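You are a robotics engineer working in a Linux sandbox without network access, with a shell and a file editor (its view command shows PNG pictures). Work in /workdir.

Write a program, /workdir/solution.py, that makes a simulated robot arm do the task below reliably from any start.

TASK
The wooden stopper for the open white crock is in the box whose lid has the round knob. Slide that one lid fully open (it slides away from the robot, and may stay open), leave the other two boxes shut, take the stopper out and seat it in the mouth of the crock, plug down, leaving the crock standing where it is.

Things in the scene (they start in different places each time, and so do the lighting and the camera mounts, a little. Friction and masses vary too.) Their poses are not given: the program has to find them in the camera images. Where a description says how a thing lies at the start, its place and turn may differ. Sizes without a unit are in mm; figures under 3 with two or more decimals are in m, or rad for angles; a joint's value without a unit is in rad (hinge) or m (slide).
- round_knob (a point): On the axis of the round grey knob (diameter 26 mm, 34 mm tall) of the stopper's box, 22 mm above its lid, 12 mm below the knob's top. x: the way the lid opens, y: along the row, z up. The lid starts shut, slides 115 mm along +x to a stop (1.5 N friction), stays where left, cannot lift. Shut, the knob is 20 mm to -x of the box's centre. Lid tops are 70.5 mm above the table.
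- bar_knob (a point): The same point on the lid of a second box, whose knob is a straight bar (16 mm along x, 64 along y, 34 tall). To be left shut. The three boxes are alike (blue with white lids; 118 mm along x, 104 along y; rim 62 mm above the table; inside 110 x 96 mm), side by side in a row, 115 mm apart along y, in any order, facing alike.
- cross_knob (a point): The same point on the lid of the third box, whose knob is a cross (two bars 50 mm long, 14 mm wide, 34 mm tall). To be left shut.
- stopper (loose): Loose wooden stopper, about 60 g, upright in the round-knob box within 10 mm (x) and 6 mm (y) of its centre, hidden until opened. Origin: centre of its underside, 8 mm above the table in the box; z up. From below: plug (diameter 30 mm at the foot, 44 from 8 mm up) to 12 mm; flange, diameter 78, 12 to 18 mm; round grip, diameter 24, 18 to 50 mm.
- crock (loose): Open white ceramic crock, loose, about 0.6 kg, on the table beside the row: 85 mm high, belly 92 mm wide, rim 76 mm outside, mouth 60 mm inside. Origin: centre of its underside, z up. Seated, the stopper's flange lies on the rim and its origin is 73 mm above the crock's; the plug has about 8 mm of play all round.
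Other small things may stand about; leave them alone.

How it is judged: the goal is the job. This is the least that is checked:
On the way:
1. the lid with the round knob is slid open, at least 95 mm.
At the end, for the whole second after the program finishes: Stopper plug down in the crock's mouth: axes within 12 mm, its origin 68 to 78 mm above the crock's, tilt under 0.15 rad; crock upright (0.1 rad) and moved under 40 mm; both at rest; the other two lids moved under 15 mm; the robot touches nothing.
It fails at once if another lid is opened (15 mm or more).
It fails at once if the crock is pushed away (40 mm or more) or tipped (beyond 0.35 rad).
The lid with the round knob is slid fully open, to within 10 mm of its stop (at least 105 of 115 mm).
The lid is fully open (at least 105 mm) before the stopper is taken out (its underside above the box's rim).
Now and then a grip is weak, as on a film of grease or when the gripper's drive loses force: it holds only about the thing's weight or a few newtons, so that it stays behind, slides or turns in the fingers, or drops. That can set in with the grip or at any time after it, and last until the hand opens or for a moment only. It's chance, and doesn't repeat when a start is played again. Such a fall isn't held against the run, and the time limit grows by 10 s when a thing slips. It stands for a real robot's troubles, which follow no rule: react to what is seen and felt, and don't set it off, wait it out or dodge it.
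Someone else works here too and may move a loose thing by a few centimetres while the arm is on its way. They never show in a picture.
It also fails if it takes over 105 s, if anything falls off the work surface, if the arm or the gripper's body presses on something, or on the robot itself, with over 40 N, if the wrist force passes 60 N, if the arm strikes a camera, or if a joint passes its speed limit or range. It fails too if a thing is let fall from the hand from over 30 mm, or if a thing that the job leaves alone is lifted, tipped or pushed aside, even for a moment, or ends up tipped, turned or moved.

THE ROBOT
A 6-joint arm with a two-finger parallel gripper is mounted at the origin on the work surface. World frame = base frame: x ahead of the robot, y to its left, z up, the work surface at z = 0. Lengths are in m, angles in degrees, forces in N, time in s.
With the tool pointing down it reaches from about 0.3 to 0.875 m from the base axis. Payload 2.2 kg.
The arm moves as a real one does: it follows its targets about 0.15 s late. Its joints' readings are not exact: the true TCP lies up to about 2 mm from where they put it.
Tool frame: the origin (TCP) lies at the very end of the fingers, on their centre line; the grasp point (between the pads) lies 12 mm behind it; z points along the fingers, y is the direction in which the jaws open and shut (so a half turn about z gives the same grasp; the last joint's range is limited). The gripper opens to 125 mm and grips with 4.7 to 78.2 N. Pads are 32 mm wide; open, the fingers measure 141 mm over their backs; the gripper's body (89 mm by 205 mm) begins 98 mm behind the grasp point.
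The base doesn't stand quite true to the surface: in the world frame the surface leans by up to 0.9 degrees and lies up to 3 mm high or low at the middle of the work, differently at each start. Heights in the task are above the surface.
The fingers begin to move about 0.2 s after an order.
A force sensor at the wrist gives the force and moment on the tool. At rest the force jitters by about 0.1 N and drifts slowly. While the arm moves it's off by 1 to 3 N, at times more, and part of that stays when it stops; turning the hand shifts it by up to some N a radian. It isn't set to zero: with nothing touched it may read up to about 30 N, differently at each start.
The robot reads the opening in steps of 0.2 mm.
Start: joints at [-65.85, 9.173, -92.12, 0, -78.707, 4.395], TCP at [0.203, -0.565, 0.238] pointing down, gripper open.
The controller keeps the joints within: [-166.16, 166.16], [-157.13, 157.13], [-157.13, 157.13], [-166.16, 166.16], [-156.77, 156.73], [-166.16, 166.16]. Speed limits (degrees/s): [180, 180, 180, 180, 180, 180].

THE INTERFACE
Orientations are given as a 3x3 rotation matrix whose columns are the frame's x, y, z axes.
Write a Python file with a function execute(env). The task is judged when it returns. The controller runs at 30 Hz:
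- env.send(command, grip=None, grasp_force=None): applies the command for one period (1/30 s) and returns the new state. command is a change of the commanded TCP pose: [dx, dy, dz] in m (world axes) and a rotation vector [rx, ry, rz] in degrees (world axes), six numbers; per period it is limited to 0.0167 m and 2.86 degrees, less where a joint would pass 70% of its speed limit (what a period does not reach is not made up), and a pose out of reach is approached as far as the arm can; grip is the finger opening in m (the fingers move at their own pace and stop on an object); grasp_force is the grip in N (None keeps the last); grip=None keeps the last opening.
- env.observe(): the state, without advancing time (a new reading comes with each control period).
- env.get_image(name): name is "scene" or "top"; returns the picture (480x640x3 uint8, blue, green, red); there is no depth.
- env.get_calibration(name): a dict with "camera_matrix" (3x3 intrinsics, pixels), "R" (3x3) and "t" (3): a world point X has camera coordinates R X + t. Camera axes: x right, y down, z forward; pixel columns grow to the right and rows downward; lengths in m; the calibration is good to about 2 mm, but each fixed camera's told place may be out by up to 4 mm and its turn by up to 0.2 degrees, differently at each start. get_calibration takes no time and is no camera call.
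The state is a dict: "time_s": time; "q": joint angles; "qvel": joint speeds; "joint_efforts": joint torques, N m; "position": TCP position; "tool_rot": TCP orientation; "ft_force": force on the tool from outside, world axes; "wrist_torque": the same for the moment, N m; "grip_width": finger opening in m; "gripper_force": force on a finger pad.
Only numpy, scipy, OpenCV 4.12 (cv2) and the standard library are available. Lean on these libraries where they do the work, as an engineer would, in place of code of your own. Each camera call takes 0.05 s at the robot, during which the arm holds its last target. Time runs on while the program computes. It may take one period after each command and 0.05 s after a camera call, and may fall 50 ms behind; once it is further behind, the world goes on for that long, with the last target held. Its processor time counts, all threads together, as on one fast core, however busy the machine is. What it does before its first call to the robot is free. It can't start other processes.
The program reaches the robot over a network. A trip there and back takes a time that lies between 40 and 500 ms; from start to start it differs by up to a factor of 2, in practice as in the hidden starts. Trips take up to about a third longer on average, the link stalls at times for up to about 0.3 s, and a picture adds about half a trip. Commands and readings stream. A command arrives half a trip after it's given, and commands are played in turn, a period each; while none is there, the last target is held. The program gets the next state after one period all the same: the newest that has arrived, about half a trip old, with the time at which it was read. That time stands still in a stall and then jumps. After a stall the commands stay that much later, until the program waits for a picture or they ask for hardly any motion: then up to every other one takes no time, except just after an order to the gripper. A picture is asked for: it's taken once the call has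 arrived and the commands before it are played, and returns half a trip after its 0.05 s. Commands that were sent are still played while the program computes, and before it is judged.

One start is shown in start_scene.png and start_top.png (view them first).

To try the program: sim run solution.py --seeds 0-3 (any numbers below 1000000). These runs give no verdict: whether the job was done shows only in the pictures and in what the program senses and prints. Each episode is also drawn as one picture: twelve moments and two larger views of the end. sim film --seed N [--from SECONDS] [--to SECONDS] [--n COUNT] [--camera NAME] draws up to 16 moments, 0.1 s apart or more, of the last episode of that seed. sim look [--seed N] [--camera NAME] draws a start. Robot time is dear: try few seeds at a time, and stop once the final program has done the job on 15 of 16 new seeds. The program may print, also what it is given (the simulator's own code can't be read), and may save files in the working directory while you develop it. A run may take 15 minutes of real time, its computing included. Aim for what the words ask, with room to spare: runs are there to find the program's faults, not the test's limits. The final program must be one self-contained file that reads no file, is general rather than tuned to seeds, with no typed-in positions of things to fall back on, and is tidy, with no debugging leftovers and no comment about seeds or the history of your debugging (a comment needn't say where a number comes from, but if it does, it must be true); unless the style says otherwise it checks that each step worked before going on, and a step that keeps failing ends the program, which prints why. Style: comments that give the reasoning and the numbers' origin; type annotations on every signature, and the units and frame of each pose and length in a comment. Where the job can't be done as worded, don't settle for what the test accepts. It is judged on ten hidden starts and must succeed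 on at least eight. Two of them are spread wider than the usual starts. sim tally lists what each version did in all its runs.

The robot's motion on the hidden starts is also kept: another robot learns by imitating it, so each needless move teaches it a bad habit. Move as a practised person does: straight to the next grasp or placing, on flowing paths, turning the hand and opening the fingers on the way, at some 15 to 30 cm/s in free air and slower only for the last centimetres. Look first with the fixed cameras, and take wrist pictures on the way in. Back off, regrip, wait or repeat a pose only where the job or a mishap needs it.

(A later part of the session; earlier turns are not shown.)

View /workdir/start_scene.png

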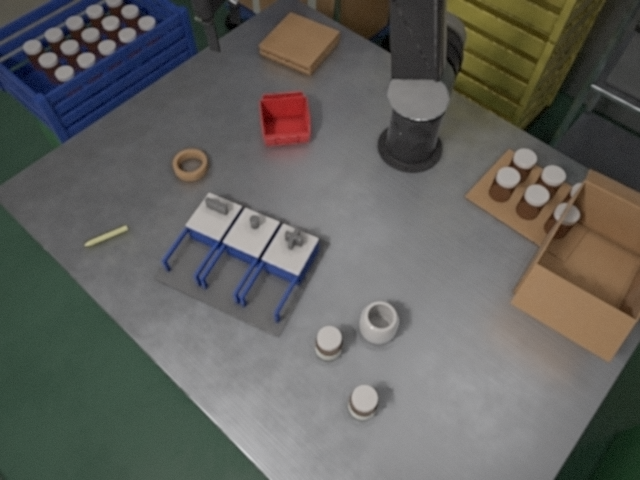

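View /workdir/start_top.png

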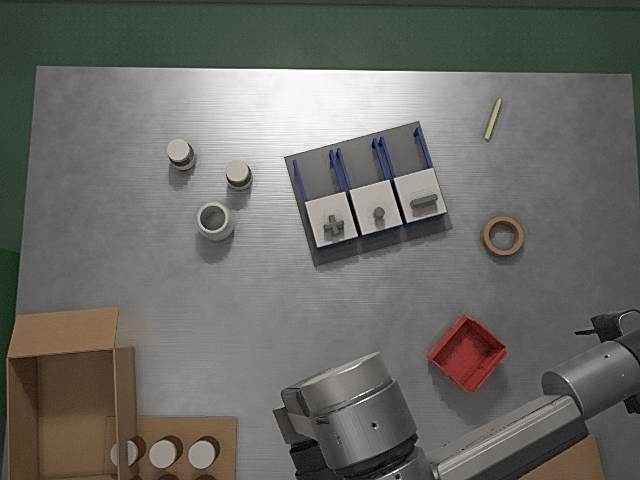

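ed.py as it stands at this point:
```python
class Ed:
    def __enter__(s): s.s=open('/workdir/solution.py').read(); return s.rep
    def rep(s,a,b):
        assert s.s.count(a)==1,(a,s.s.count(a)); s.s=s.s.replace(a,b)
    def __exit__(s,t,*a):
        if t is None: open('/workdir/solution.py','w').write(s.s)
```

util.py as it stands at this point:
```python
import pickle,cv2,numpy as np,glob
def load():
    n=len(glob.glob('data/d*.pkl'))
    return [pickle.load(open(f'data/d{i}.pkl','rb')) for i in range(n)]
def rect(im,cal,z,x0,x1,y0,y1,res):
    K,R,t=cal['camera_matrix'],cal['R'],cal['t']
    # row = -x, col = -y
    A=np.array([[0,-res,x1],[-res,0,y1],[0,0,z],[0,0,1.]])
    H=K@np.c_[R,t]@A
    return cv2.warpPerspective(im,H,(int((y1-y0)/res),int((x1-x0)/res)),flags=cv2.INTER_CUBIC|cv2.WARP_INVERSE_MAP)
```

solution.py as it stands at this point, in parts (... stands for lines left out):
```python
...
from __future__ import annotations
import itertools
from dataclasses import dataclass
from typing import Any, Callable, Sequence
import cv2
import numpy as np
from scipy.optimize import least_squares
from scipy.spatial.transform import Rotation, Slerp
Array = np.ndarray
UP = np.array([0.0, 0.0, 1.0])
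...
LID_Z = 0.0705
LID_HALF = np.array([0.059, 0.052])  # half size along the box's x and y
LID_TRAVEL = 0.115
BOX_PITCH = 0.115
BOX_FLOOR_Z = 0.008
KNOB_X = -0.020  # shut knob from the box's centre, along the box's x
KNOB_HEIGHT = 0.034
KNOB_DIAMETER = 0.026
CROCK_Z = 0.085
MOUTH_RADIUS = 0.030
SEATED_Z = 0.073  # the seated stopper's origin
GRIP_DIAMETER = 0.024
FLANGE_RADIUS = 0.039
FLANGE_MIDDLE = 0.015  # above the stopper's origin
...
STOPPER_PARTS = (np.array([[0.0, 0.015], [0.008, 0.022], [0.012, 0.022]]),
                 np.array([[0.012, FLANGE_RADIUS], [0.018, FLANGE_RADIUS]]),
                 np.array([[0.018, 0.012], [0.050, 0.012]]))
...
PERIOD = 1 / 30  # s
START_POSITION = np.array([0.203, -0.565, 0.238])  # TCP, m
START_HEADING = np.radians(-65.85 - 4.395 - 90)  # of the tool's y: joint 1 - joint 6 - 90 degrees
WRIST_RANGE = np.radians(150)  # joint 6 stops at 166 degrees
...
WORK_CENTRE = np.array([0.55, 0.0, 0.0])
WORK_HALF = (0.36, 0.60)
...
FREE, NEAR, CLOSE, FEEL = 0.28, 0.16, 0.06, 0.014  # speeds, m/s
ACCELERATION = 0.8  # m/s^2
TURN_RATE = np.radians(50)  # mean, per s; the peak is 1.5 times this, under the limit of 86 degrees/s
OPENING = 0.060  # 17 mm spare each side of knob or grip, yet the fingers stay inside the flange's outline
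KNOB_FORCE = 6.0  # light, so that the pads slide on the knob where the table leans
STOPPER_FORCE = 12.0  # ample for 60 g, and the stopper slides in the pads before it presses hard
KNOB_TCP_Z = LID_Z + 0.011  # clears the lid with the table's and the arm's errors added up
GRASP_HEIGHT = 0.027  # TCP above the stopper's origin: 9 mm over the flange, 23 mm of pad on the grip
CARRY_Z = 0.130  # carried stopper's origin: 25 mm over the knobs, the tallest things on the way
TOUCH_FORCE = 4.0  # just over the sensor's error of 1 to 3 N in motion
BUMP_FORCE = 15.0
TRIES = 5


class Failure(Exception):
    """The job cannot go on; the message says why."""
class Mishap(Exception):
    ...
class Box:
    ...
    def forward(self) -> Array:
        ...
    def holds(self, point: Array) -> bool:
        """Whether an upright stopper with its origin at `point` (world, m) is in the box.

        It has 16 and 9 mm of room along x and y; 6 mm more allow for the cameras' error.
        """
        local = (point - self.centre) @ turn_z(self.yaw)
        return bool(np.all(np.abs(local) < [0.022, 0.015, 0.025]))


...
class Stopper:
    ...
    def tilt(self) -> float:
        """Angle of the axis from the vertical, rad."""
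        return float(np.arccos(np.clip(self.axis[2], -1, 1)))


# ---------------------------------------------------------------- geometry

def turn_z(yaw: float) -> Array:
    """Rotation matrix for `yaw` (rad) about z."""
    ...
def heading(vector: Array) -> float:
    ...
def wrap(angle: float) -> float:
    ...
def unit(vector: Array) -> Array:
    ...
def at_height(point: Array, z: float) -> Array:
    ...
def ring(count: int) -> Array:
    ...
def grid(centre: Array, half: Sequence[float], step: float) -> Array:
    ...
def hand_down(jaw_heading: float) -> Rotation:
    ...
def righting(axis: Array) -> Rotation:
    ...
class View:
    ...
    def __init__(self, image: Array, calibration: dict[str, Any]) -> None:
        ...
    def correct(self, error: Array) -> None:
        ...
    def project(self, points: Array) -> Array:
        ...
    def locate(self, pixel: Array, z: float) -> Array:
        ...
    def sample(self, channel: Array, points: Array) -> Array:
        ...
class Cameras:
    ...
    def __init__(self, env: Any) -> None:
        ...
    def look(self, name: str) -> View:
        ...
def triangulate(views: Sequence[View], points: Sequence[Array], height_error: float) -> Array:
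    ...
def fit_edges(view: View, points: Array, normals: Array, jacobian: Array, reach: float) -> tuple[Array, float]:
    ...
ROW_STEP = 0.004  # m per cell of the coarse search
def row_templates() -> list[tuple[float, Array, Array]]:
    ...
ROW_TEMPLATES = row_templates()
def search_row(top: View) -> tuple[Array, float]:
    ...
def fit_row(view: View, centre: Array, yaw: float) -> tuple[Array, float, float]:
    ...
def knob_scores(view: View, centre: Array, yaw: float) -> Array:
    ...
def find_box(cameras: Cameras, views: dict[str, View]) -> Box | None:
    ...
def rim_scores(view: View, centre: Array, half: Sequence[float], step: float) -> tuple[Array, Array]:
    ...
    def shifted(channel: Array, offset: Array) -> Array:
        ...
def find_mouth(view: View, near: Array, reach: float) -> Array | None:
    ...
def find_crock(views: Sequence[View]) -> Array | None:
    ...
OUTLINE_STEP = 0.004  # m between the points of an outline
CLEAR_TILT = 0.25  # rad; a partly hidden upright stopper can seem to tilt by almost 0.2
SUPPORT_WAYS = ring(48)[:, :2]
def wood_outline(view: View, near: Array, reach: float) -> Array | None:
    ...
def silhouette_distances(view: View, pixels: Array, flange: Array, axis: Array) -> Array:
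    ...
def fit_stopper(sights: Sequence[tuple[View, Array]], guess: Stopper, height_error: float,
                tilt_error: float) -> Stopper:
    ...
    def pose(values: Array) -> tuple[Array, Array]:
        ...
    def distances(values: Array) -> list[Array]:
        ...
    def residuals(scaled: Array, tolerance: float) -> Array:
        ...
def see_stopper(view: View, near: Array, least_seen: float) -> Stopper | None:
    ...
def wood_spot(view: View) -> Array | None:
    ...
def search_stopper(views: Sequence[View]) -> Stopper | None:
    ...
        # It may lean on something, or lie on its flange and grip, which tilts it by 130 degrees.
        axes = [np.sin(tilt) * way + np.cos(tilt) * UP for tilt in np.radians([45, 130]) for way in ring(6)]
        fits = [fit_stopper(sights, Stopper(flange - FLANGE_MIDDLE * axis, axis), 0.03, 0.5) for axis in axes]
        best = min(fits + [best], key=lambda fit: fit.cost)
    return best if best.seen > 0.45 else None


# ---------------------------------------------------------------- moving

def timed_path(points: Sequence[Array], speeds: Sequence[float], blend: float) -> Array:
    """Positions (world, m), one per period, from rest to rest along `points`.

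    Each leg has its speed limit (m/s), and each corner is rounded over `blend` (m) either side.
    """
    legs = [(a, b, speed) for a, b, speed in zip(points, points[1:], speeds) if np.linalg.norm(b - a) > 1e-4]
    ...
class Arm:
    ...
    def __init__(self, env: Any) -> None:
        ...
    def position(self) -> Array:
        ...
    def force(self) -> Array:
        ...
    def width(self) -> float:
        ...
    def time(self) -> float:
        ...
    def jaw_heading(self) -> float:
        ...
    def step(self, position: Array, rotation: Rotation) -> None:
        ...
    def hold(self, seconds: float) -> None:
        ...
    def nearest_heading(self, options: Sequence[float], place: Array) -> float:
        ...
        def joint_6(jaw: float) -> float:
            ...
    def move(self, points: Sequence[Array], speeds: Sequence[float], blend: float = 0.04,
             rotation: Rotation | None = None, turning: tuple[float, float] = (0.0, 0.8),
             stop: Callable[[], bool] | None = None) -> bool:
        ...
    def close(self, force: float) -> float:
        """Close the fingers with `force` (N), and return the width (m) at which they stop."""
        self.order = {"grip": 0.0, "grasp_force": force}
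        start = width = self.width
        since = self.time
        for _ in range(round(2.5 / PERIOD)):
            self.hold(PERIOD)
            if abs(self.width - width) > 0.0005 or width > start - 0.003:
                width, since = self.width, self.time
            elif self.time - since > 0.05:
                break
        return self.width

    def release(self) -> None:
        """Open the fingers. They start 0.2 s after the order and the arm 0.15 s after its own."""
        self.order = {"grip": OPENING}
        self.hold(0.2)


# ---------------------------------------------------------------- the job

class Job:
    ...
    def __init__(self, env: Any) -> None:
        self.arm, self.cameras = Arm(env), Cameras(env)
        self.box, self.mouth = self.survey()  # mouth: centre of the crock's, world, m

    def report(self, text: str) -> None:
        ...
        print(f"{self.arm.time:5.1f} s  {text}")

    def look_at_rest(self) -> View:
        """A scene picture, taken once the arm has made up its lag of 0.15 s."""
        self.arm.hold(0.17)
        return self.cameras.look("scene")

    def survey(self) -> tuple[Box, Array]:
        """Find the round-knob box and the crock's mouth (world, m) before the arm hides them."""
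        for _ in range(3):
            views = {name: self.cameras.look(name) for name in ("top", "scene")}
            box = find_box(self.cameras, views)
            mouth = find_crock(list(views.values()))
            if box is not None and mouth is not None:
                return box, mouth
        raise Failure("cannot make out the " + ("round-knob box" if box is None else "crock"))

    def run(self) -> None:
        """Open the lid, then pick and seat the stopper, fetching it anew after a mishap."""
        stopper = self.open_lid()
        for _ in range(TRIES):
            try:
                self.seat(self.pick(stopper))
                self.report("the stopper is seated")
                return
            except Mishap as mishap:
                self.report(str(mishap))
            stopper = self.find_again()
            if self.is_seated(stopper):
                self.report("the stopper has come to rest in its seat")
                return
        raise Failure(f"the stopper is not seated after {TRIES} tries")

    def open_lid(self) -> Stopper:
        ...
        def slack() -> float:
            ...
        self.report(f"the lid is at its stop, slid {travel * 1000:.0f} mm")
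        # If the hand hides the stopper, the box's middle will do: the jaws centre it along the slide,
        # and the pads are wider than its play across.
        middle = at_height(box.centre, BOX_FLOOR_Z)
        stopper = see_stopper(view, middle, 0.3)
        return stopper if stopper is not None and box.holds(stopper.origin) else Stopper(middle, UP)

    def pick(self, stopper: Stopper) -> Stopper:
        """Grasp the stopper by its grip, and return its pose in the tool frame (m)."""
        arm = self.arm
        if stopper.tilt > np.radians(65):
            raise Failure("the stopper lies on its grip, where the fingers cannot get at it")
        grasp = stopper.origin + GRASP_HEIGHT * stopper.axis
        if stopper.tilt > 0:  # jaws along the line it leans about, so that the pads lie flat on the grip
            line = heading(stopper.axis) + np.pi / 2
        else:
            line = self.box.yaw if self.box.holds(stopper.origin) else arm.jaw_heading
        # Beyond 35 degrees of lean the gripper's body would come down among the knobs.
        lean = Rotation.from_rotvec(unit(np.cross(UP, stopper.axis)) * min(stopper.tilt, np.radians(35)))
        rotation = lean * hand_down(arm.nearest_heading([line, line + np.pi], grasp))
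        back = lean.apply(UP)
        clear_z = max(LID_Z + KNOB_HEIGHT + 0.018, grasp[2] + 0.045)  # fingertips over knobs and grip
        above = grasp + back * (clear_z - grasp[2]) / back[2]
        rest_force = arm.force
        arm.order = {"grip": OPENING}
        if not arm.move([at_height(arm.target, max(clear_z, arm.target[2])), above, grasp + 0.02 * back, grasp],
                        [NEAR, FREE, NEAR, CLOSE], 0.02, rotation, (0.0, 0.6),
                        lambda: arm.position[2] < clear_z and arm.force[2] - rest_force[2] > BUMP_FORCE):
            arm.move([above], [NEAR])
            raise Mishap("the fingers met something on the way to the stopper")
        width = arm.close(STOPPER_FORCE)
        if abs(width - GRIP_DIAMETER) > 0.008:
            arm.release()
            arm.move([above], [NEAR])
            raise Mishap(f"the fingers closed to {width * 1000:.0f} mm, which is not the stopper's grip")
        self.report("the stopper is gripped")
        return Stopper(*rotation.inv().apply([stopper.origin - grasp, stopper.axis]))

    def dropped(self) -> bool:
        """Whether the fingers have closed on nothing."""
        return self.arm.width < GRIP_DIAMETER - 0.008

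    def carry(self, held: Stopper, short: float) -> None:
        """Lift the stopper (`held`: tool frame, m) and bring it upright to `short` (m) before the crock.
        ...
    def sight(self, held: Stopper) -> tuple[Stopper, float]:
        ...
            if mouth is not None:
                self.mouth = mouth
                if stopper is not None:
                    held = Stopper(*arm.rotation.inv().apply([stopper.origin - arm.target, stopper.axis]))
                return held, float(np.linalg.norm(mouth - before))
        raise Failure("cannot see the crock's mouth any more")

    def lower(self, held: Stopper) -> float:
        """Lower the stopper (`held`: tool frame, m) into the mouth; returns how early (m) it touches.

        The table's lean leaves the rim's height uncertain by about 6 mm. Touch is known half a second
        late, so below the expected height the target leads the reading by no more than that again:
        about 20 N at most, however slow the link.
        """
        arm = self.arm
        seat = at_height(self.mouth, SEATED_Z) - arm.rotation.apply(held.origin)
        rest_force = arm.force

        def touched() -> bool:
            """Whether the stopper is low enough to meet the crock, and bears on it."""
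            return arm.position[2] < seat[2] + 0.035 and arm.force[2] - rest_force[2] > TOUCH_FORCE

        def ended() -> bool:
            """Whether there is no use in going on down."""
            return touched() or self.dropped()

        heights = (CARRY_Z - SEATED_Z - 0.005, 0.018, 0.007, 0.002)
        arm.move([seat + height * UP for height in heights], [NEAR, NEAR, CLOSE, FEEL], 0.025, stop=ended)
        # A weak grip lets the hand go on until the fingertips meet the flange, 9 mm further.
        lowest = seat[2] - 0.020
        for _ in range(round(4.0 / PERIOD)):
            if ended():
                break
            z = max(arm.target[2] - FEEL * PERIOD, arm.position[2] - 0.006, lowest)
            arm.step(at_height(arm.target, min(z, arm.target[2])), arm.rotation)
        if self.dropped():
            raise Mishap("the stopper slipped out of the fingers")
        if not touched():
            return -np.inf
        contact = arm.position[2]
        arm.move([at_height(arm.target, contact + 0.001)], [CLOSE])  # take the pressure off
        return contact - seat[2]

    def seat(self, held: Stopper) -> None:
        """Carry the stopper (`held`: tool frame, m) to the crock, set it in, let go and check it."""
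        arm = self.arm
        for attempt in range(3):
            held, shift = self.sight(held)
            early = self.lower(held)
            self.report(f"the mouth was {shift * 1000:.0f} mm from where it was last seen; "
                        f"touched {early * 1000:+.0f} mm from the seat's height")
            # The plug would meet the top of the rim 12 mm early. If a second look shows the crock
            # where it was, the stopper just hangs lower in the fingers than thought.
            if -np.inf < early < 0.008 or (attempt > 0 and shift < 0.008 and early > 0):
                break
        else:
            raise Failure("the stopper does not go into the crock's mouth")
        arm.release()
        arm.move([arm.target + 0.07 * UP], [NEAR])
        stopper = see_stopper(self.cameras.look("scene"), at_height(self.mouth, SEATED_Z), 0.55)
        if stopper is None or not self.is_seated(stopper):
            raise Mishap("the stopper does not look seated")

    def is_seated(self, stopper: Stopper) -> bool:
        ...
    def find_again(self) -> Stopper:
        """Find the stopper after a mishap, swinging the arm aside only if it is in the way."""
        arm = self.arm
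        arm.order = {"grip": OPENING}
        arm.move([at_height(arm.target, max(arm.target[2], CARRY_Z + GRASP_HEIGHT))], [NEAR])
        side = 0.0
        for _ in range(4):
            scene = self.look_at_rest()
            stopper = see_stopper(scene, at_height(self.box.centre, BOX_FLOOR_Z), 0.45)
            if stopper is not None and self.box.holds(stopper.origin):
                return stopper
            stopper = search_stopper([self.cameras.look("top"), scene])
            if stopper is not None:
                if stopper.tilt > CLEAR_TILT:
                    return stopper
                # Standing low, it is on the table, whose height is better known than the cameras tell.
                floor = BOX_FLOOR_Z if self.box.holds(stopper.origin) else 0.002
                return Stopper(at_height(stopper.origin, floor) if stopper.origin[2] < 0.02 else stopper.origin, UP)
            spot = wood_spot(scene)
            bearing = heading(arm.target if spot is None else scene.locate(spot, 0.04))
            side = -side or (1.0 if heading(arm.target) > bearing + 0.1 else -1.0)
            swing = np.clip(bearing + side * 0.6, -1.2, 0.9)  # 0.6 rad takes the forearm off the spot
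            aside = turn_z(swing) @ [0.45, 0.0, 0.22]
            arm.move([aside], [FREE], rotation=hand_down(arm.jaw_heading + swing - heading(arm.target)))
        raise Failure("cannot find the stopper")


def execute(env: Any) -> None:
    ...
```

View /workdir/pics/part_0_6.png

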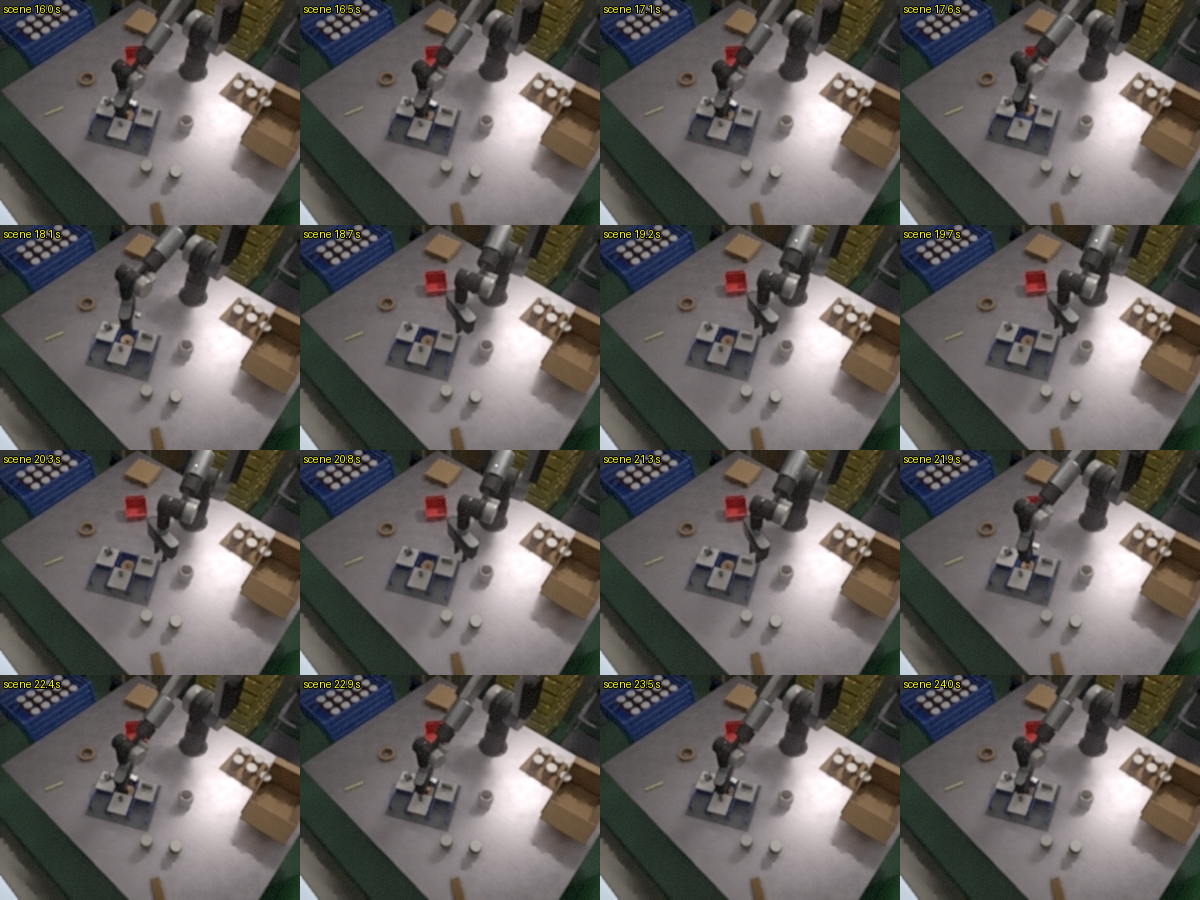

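```bash
cd /workdir; python3 - <<'E'
from ed import Ed
import re
s=open('solution.py').read()
a=s.index('    def pick(self'); b=s.index('    def dropped(self')
old_pick=s[a:b]
a=s.index('    def lower(self'); b=s.index('    def seat(self')
old_lower=s[a:b]
with Ed() as rep:
    rep(old_pick,'''    def grasp(self, point: Array, line: float, lean: Rotation, size: float, opening: float) -> None:
        """Come down to `point` (TCP, world, m) and close on a part of the stopper `size` (m) across.

        The jaws lie along the heading `line` (rad), `opening` (m) apart, and the hand is turned from
        pointing down by `lean` (world).
        """
        arm, back = self.arm, lean.apply(UP)
        rotation = lean * hand_down(arm.nearest_heading([line, line + np.pi], point))
        clear_z = max(LID_Z + KNOB_HEIGHT + 0.018, point[2] + 0.055)  # fingertips over knobs and stopper
        above = point + back * (clear_z - point[2]) / back[2]
        rest_force = arm.force
        arm.order = {"grip": opening}
        if not arm.move([at_height(arm.target, max(clear_z, arm.target[2])), above, point + 0.02 * back, point],
                        [NEAR, FREE, NEAR, CLOSE], 0.02, rotation, (0.0, 0.6),
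                        lambda: arm.position[2] < clear_z and arm.force[2] - rest_force[2] > BUMP_FORCE):
            arm.move([above], [NEAR])
            raise Mishap("the fingers met something on the way to the stopper")
        width = arm.close(STOPPER_FORCE)
        if abs(width - size) > 0.008:
            arm.release(opening)
            arm.move([above], [NEAR])
            raise Mishap(f"the fingers closed to {width * 1000:.0f} mm instead of {size * 1000:.0f}")

    def pick(self, stopper: Stopper) -> Stopper:
        """Grasp the stopper by its grip, and return its pose in the tool frame (m)."""
        arm = self.arm
        if stopper.tilt > 0:  # jaws along the line it leans about, so that the pads lie flat on the grip
            line = heading(stopper.pivot)
        else:
            line = self.box.yaw if self.box.holds(stopper.origin) else arm.jaw_heading
        lean = Rotation.from_rotvec(stopper.pivot * min(stopper.tilt, MOST_LEAN))
        self.grasp(stopper.origin + GRASP_HEIGHT * stopper.axis, line, lean, GRIP_DIAMETER, OPENING)
        self.report("the stopper is gripped")
        return Stopper(*arm.rotation.inv().apply([stopper.origin - arm.target, stopper.axis]))

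    def turn_over(self, stopper: Stopper) -> Stopper:
        """Right a stopper whose grip points sideways or down, and return its new pose.

        It is taken across its flange, turned, and set on the flange's edge on a clear bit of table.
        Its weight lies near the flange's middle, so from a tilt of 45 degrees it rocks onto its plug.
        """
        arm, opening, last_tilt = self.arm, 2 * FLANGE_RADIUS + 0.022, np.radians(45)
        turn = min(stopper.tilt - last_tilt, 2 * MOST_LEAN)
        lean = Rotation.from_rotvec(stopper.pivot * max(0.0, turn - MOST_LEAN))
        flange = stopper.origin + FLANGE_MIDDLE * stopper.axis
        self.grasp(flange - 0.012 * lean.apply(UP), heading(stopper.pivot), lean, 2 * FLANGE_RADIUS, opening)
        spot = clear_spot(self.first_top, flange)
        righted = Rotation.from_rotvec(-stopper.pivot * turn)
        rest_z = FLANGE_RADIUS * np.sin(stopper.tilt - turn) + 0.002  # of the flange's middle
        rest = at_height(spot, rest_z) + righted.apply(arm.target - flange)
        high = max(CARRY_Z + FLANGE_RADIUS, arm.target[2] + 0.04)
        if not arm.move([at_height(arm.target, high), at_height(rest, high), rest + 0.04 * UP], [NEAR, FREE, NEAR],
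                        0.04, righted * arm.rotation, (0.2, 0.8), self.dropped):
            raise Mishap("the stopper slipped out of the fingers")
        arm.hold(0.5)  # turning the hand shifts the force reading, which has to be taken anew
        self.set_down(rest, [])
        arm.release(opening)
        arm.hold(0.2)  # for it to rock over
        clear = arm.target - 0.07 * arm.rotation.as_matrix()[:, 2]
        arm.move([clear, at_height(clear, CARRY_Z + GRASP_HEIGHT)], [NEAR, NEAR],
                 rotation=hand_down(arm.jaw_heading), turning=(0.3, 1.0))
        upright = see_stopper(self.look_at_rest(), at_height(spot, 0.0), 0.75)
        self.report("the stopper has been turned over")
        return self.find_again() if upright is None else upright

''')
    rep(old_lower,'''    def set_down(self, rest: Array, by_way_of: Sequence[Array]) -> float:
        """Lower the held stopper until it bears on something; returns how early (m) that is, or -inf.

        `rest` is where the TCP should then be and `by_way_of` leads to above it (world, m). The
        table's lean leaves that height uncertain by about 6 mm. Touch is known half a second late, so
        lower down the target leads the reading by no more than 6 mm: some 25 N, however slow the link.
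        """
        arm = self.arm
        rest_force = arm.force

        def touched() -> bool:
            """Whether the stopper is low enough to meet its support, and bears on it."""
            return arm.position[2] < rest[2] + 0.035 and arm.force[2] - rest_force[2] > TOUCH_FORCE

        def ended() -> bool:
            """Whether there is no use in going on down."""
            return touched() or self.dropped()

        arm.move([*by_way_of, *(rest + height * UP for height in (0.018, 0.007, 0.002))],
                 [NEAR] * len(by_way_of) + [NEAR, CLOSE, FEEL], 0.025, stop=ended)
        lowest = rest[2] - 0.020  # a weak grip lets the fingertips slide on to the flange, 9 mm further
        for _ in range(round(4.0 / PERIOD)):
            if ended():
                break
            z = max(arm.target[2] - FEEL * PERIOD, arm.position[2] - 0.006, lowest)
            arm.step(at_height(arm.target, min(z, arm.target[2])), arm.rotation)
        if self.dropped():
            raise Mishap("the stopper slipped out of the fingers")
        if not touched():
            return -np.inf
        contact = arm.position[2]
        arm.move([at_height(arm.target, contact + 0.001)], [CLOSE])  # take the pressure off
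        return contact - rest[2]

''')
    rep('''            early = self.lower(held)
''','''            seated = at_height(self.mouth, SEATED_Z) - arm.rotation.apply(held.origin)
            early = self.set_down(seated, [at_height(seated, arm.target[2] - 0.005)])
''')
    rep('''            try:
                self.seat(self.pick(stopper))
                self.report("the stopper is seated")
                return
            except Mishap as mishap:
                self.report(str(mishap))
            stopper = self.find_again()
''','''            try:
                # The pads can take the grip up to 30 degrees askew before their corners meet the flange.
                if stopper.tilt < MOST_LEAN + np.radians(30):
                    self.seat(self.pick(stopper))
                    self.report("the stopper is seated")
                    return
                stopper = self.turn_over(stopper)
            except Mishap as mishap:
                self.report(str(mishap))
                stopper = self.find_again()
''')
    rep('''        self.box, self.mouth = self.survey()  # mouth: centre of the crock's, world, m
''','''        self.box, self.mouth, self.first_top = self.survey()  # mouth: centre of the crock's, world, m
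''')
    rep('''    def survey(self) -> tuple[Box, Array]:
        """Find the round-knob box and the crock's mouth (world, m) before the arm hides them."""''','''    def survey(self) -> tuple[Box, Array, View]:
        """The round-knob box, the crock's mouth (world, m) and the top view, before the arm hides them."""''')
    rep("return box, mouth\n","return box, mouth, views[\"top\"]\n")
    rep('''    def release(self) -> None:
        """Open the fingers. They start 0.2 s after the order and the arm 0.15 s after its own."""
        self.order = {"grip": OPENING}
''','''    def release(self, opening: float = OPENING) -> None:
        """Open the fingers to `opening` (m), and hold for the 0.2 s they take to start."""
        self.order = {"grip": opening}
''')
    rep('''        return float(np.arccos(np.clip(self.axis[2], -1, 1)))
''','''        return float(np.arccos(np.clip(self.axis[2], -1, 1)))

    @property
    def pivot(self) -> Array:
        """The level unit vector about which it is tilted (zero when upright)."""
        return unit(np.cross(UP, self.axis))
''')
    rep('''TOUCH_FORCE =''','''MOST_LEAN = np.radians(40)  # of the hand; any more brings the gripper's body down among the boxes
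TOUCH_FORCE =''')
    rep("TRIES = 5","TRIES = 6  # a try takes up to 15 s of the 105 allowed")
    rep("[0.022, 0.015, 0.025]","[0.022, 0.015, 0.030]")
    rep('''# ---------------------------------------------------------------- moving
''','''def clear_spot(top: View, near: Array) -> Array:
    """A point on the table (world, m) with plain grey all round it, as close to `near` as that allows."""
    step = 0.005
    area = grid(WORK_CENTRE, WORK_HALF, step)
    light = top.sample(cv2.GaussianBlur(top.light, (0, 0), 1.5), area)
    busy = (np.hypot(*np.gradient(light)) > 0.05) | (np.abs(top.sample(top.warmth, area)) > 0.09)
    room = step * cv2.distanceTransform(np.uint8(~busy), cv2.DIST_L2, 5)
    # The leaning gripper needs 0.15 m of room, and the middle of the arm's reach.
    reachable = np.abs(np.linalg.norm(area, axis=-1) - 0.53) < 0.12
    merit = np.minimum(room, 0.15) - 0.08 * np.linalg.norm(area - near, axis=-1)
    return area[reachable][merit[reachable].argmax()]


# ---------------------------------------------------------------- moving
''')
    rep('''            if abs(self.width - width) > 0.0005''','''            if self.env.observe()["gripper_force"] > 0.9 * force:
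                break
            # A weak drive may not reach the force; then the fingers just come to a stand.
            if abs(self.width - width) > 0.0005''')
    rep('''            scene = self.look_at_rest()
            stopper = see_stopper(scene, at_height(self.box.centre, BOX_FLOOR_Z), 0.45)''','''            scene = self.look_at_rest()
            stopper = see_stopper(scene, at_height(self.box.centre, BOX_FLOOR_Z), 0.35)''')
    rep('''                floor = BOX_FLOOR_Z if self.box.holds(stopper.origin) else 0.002
                return Stopper(at_height(stopper.origin, floor) if stopper.origin[2] < 0.02 else stopper.origin, UP)
''','''                if self.box.holds(stopper.origin):
                    return Stopper(at_height(stopper.origin, BOX_FLOOR_Z), UP)
                return Stopper(at_height(stopper.origin, 0.002) if stopper.origin[2] < 0.02 else stopper.origin, UP)
''')
    rep("# Standing low, it is on the table, whose height is better known than the cameras tell.","# The heights of the box's floor and of the table are better known than the cameras tell.")
    rep('''        arm.move([at_height(arm.target, max(arm.target[2], CARRY_Z + GRASP_HEIGHT))], [NEAR])
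''','''        arm.move([at_height(arm.target, max(arm.target[2], CARRY_Z + GRASP_HEIGHT))], [NEAR])
''')
E
cat > t3.py <<'E'
from util import load
from solution import *
class E:
    def __init__(s,d): s.d=d
    def get_image(s,n): return s.d[n]
    def get_calibration(s,n): return s.d[n+'_cal']
O=[]
for d in load():
    j=Job(E(d)); im=d['top'].copy()
    for near in (j.box.centre,j.mouth,(j.box.centre+j.mouth)/2):
        p=clear_spot(j.first_top,near)
        cv2.polylines(im,[np.int32(j.first_top.project(p+ring(30)*.12))],True,(0,255,0),2)
    O.append(cv2.resize(im,(480,360)))
cv2.imwrite('r.png',np.vstack([np.hstack(O[i:i+4]) for i in range(0,16,4)]))
E
python3 t3.py
```

View /workdir/r.png

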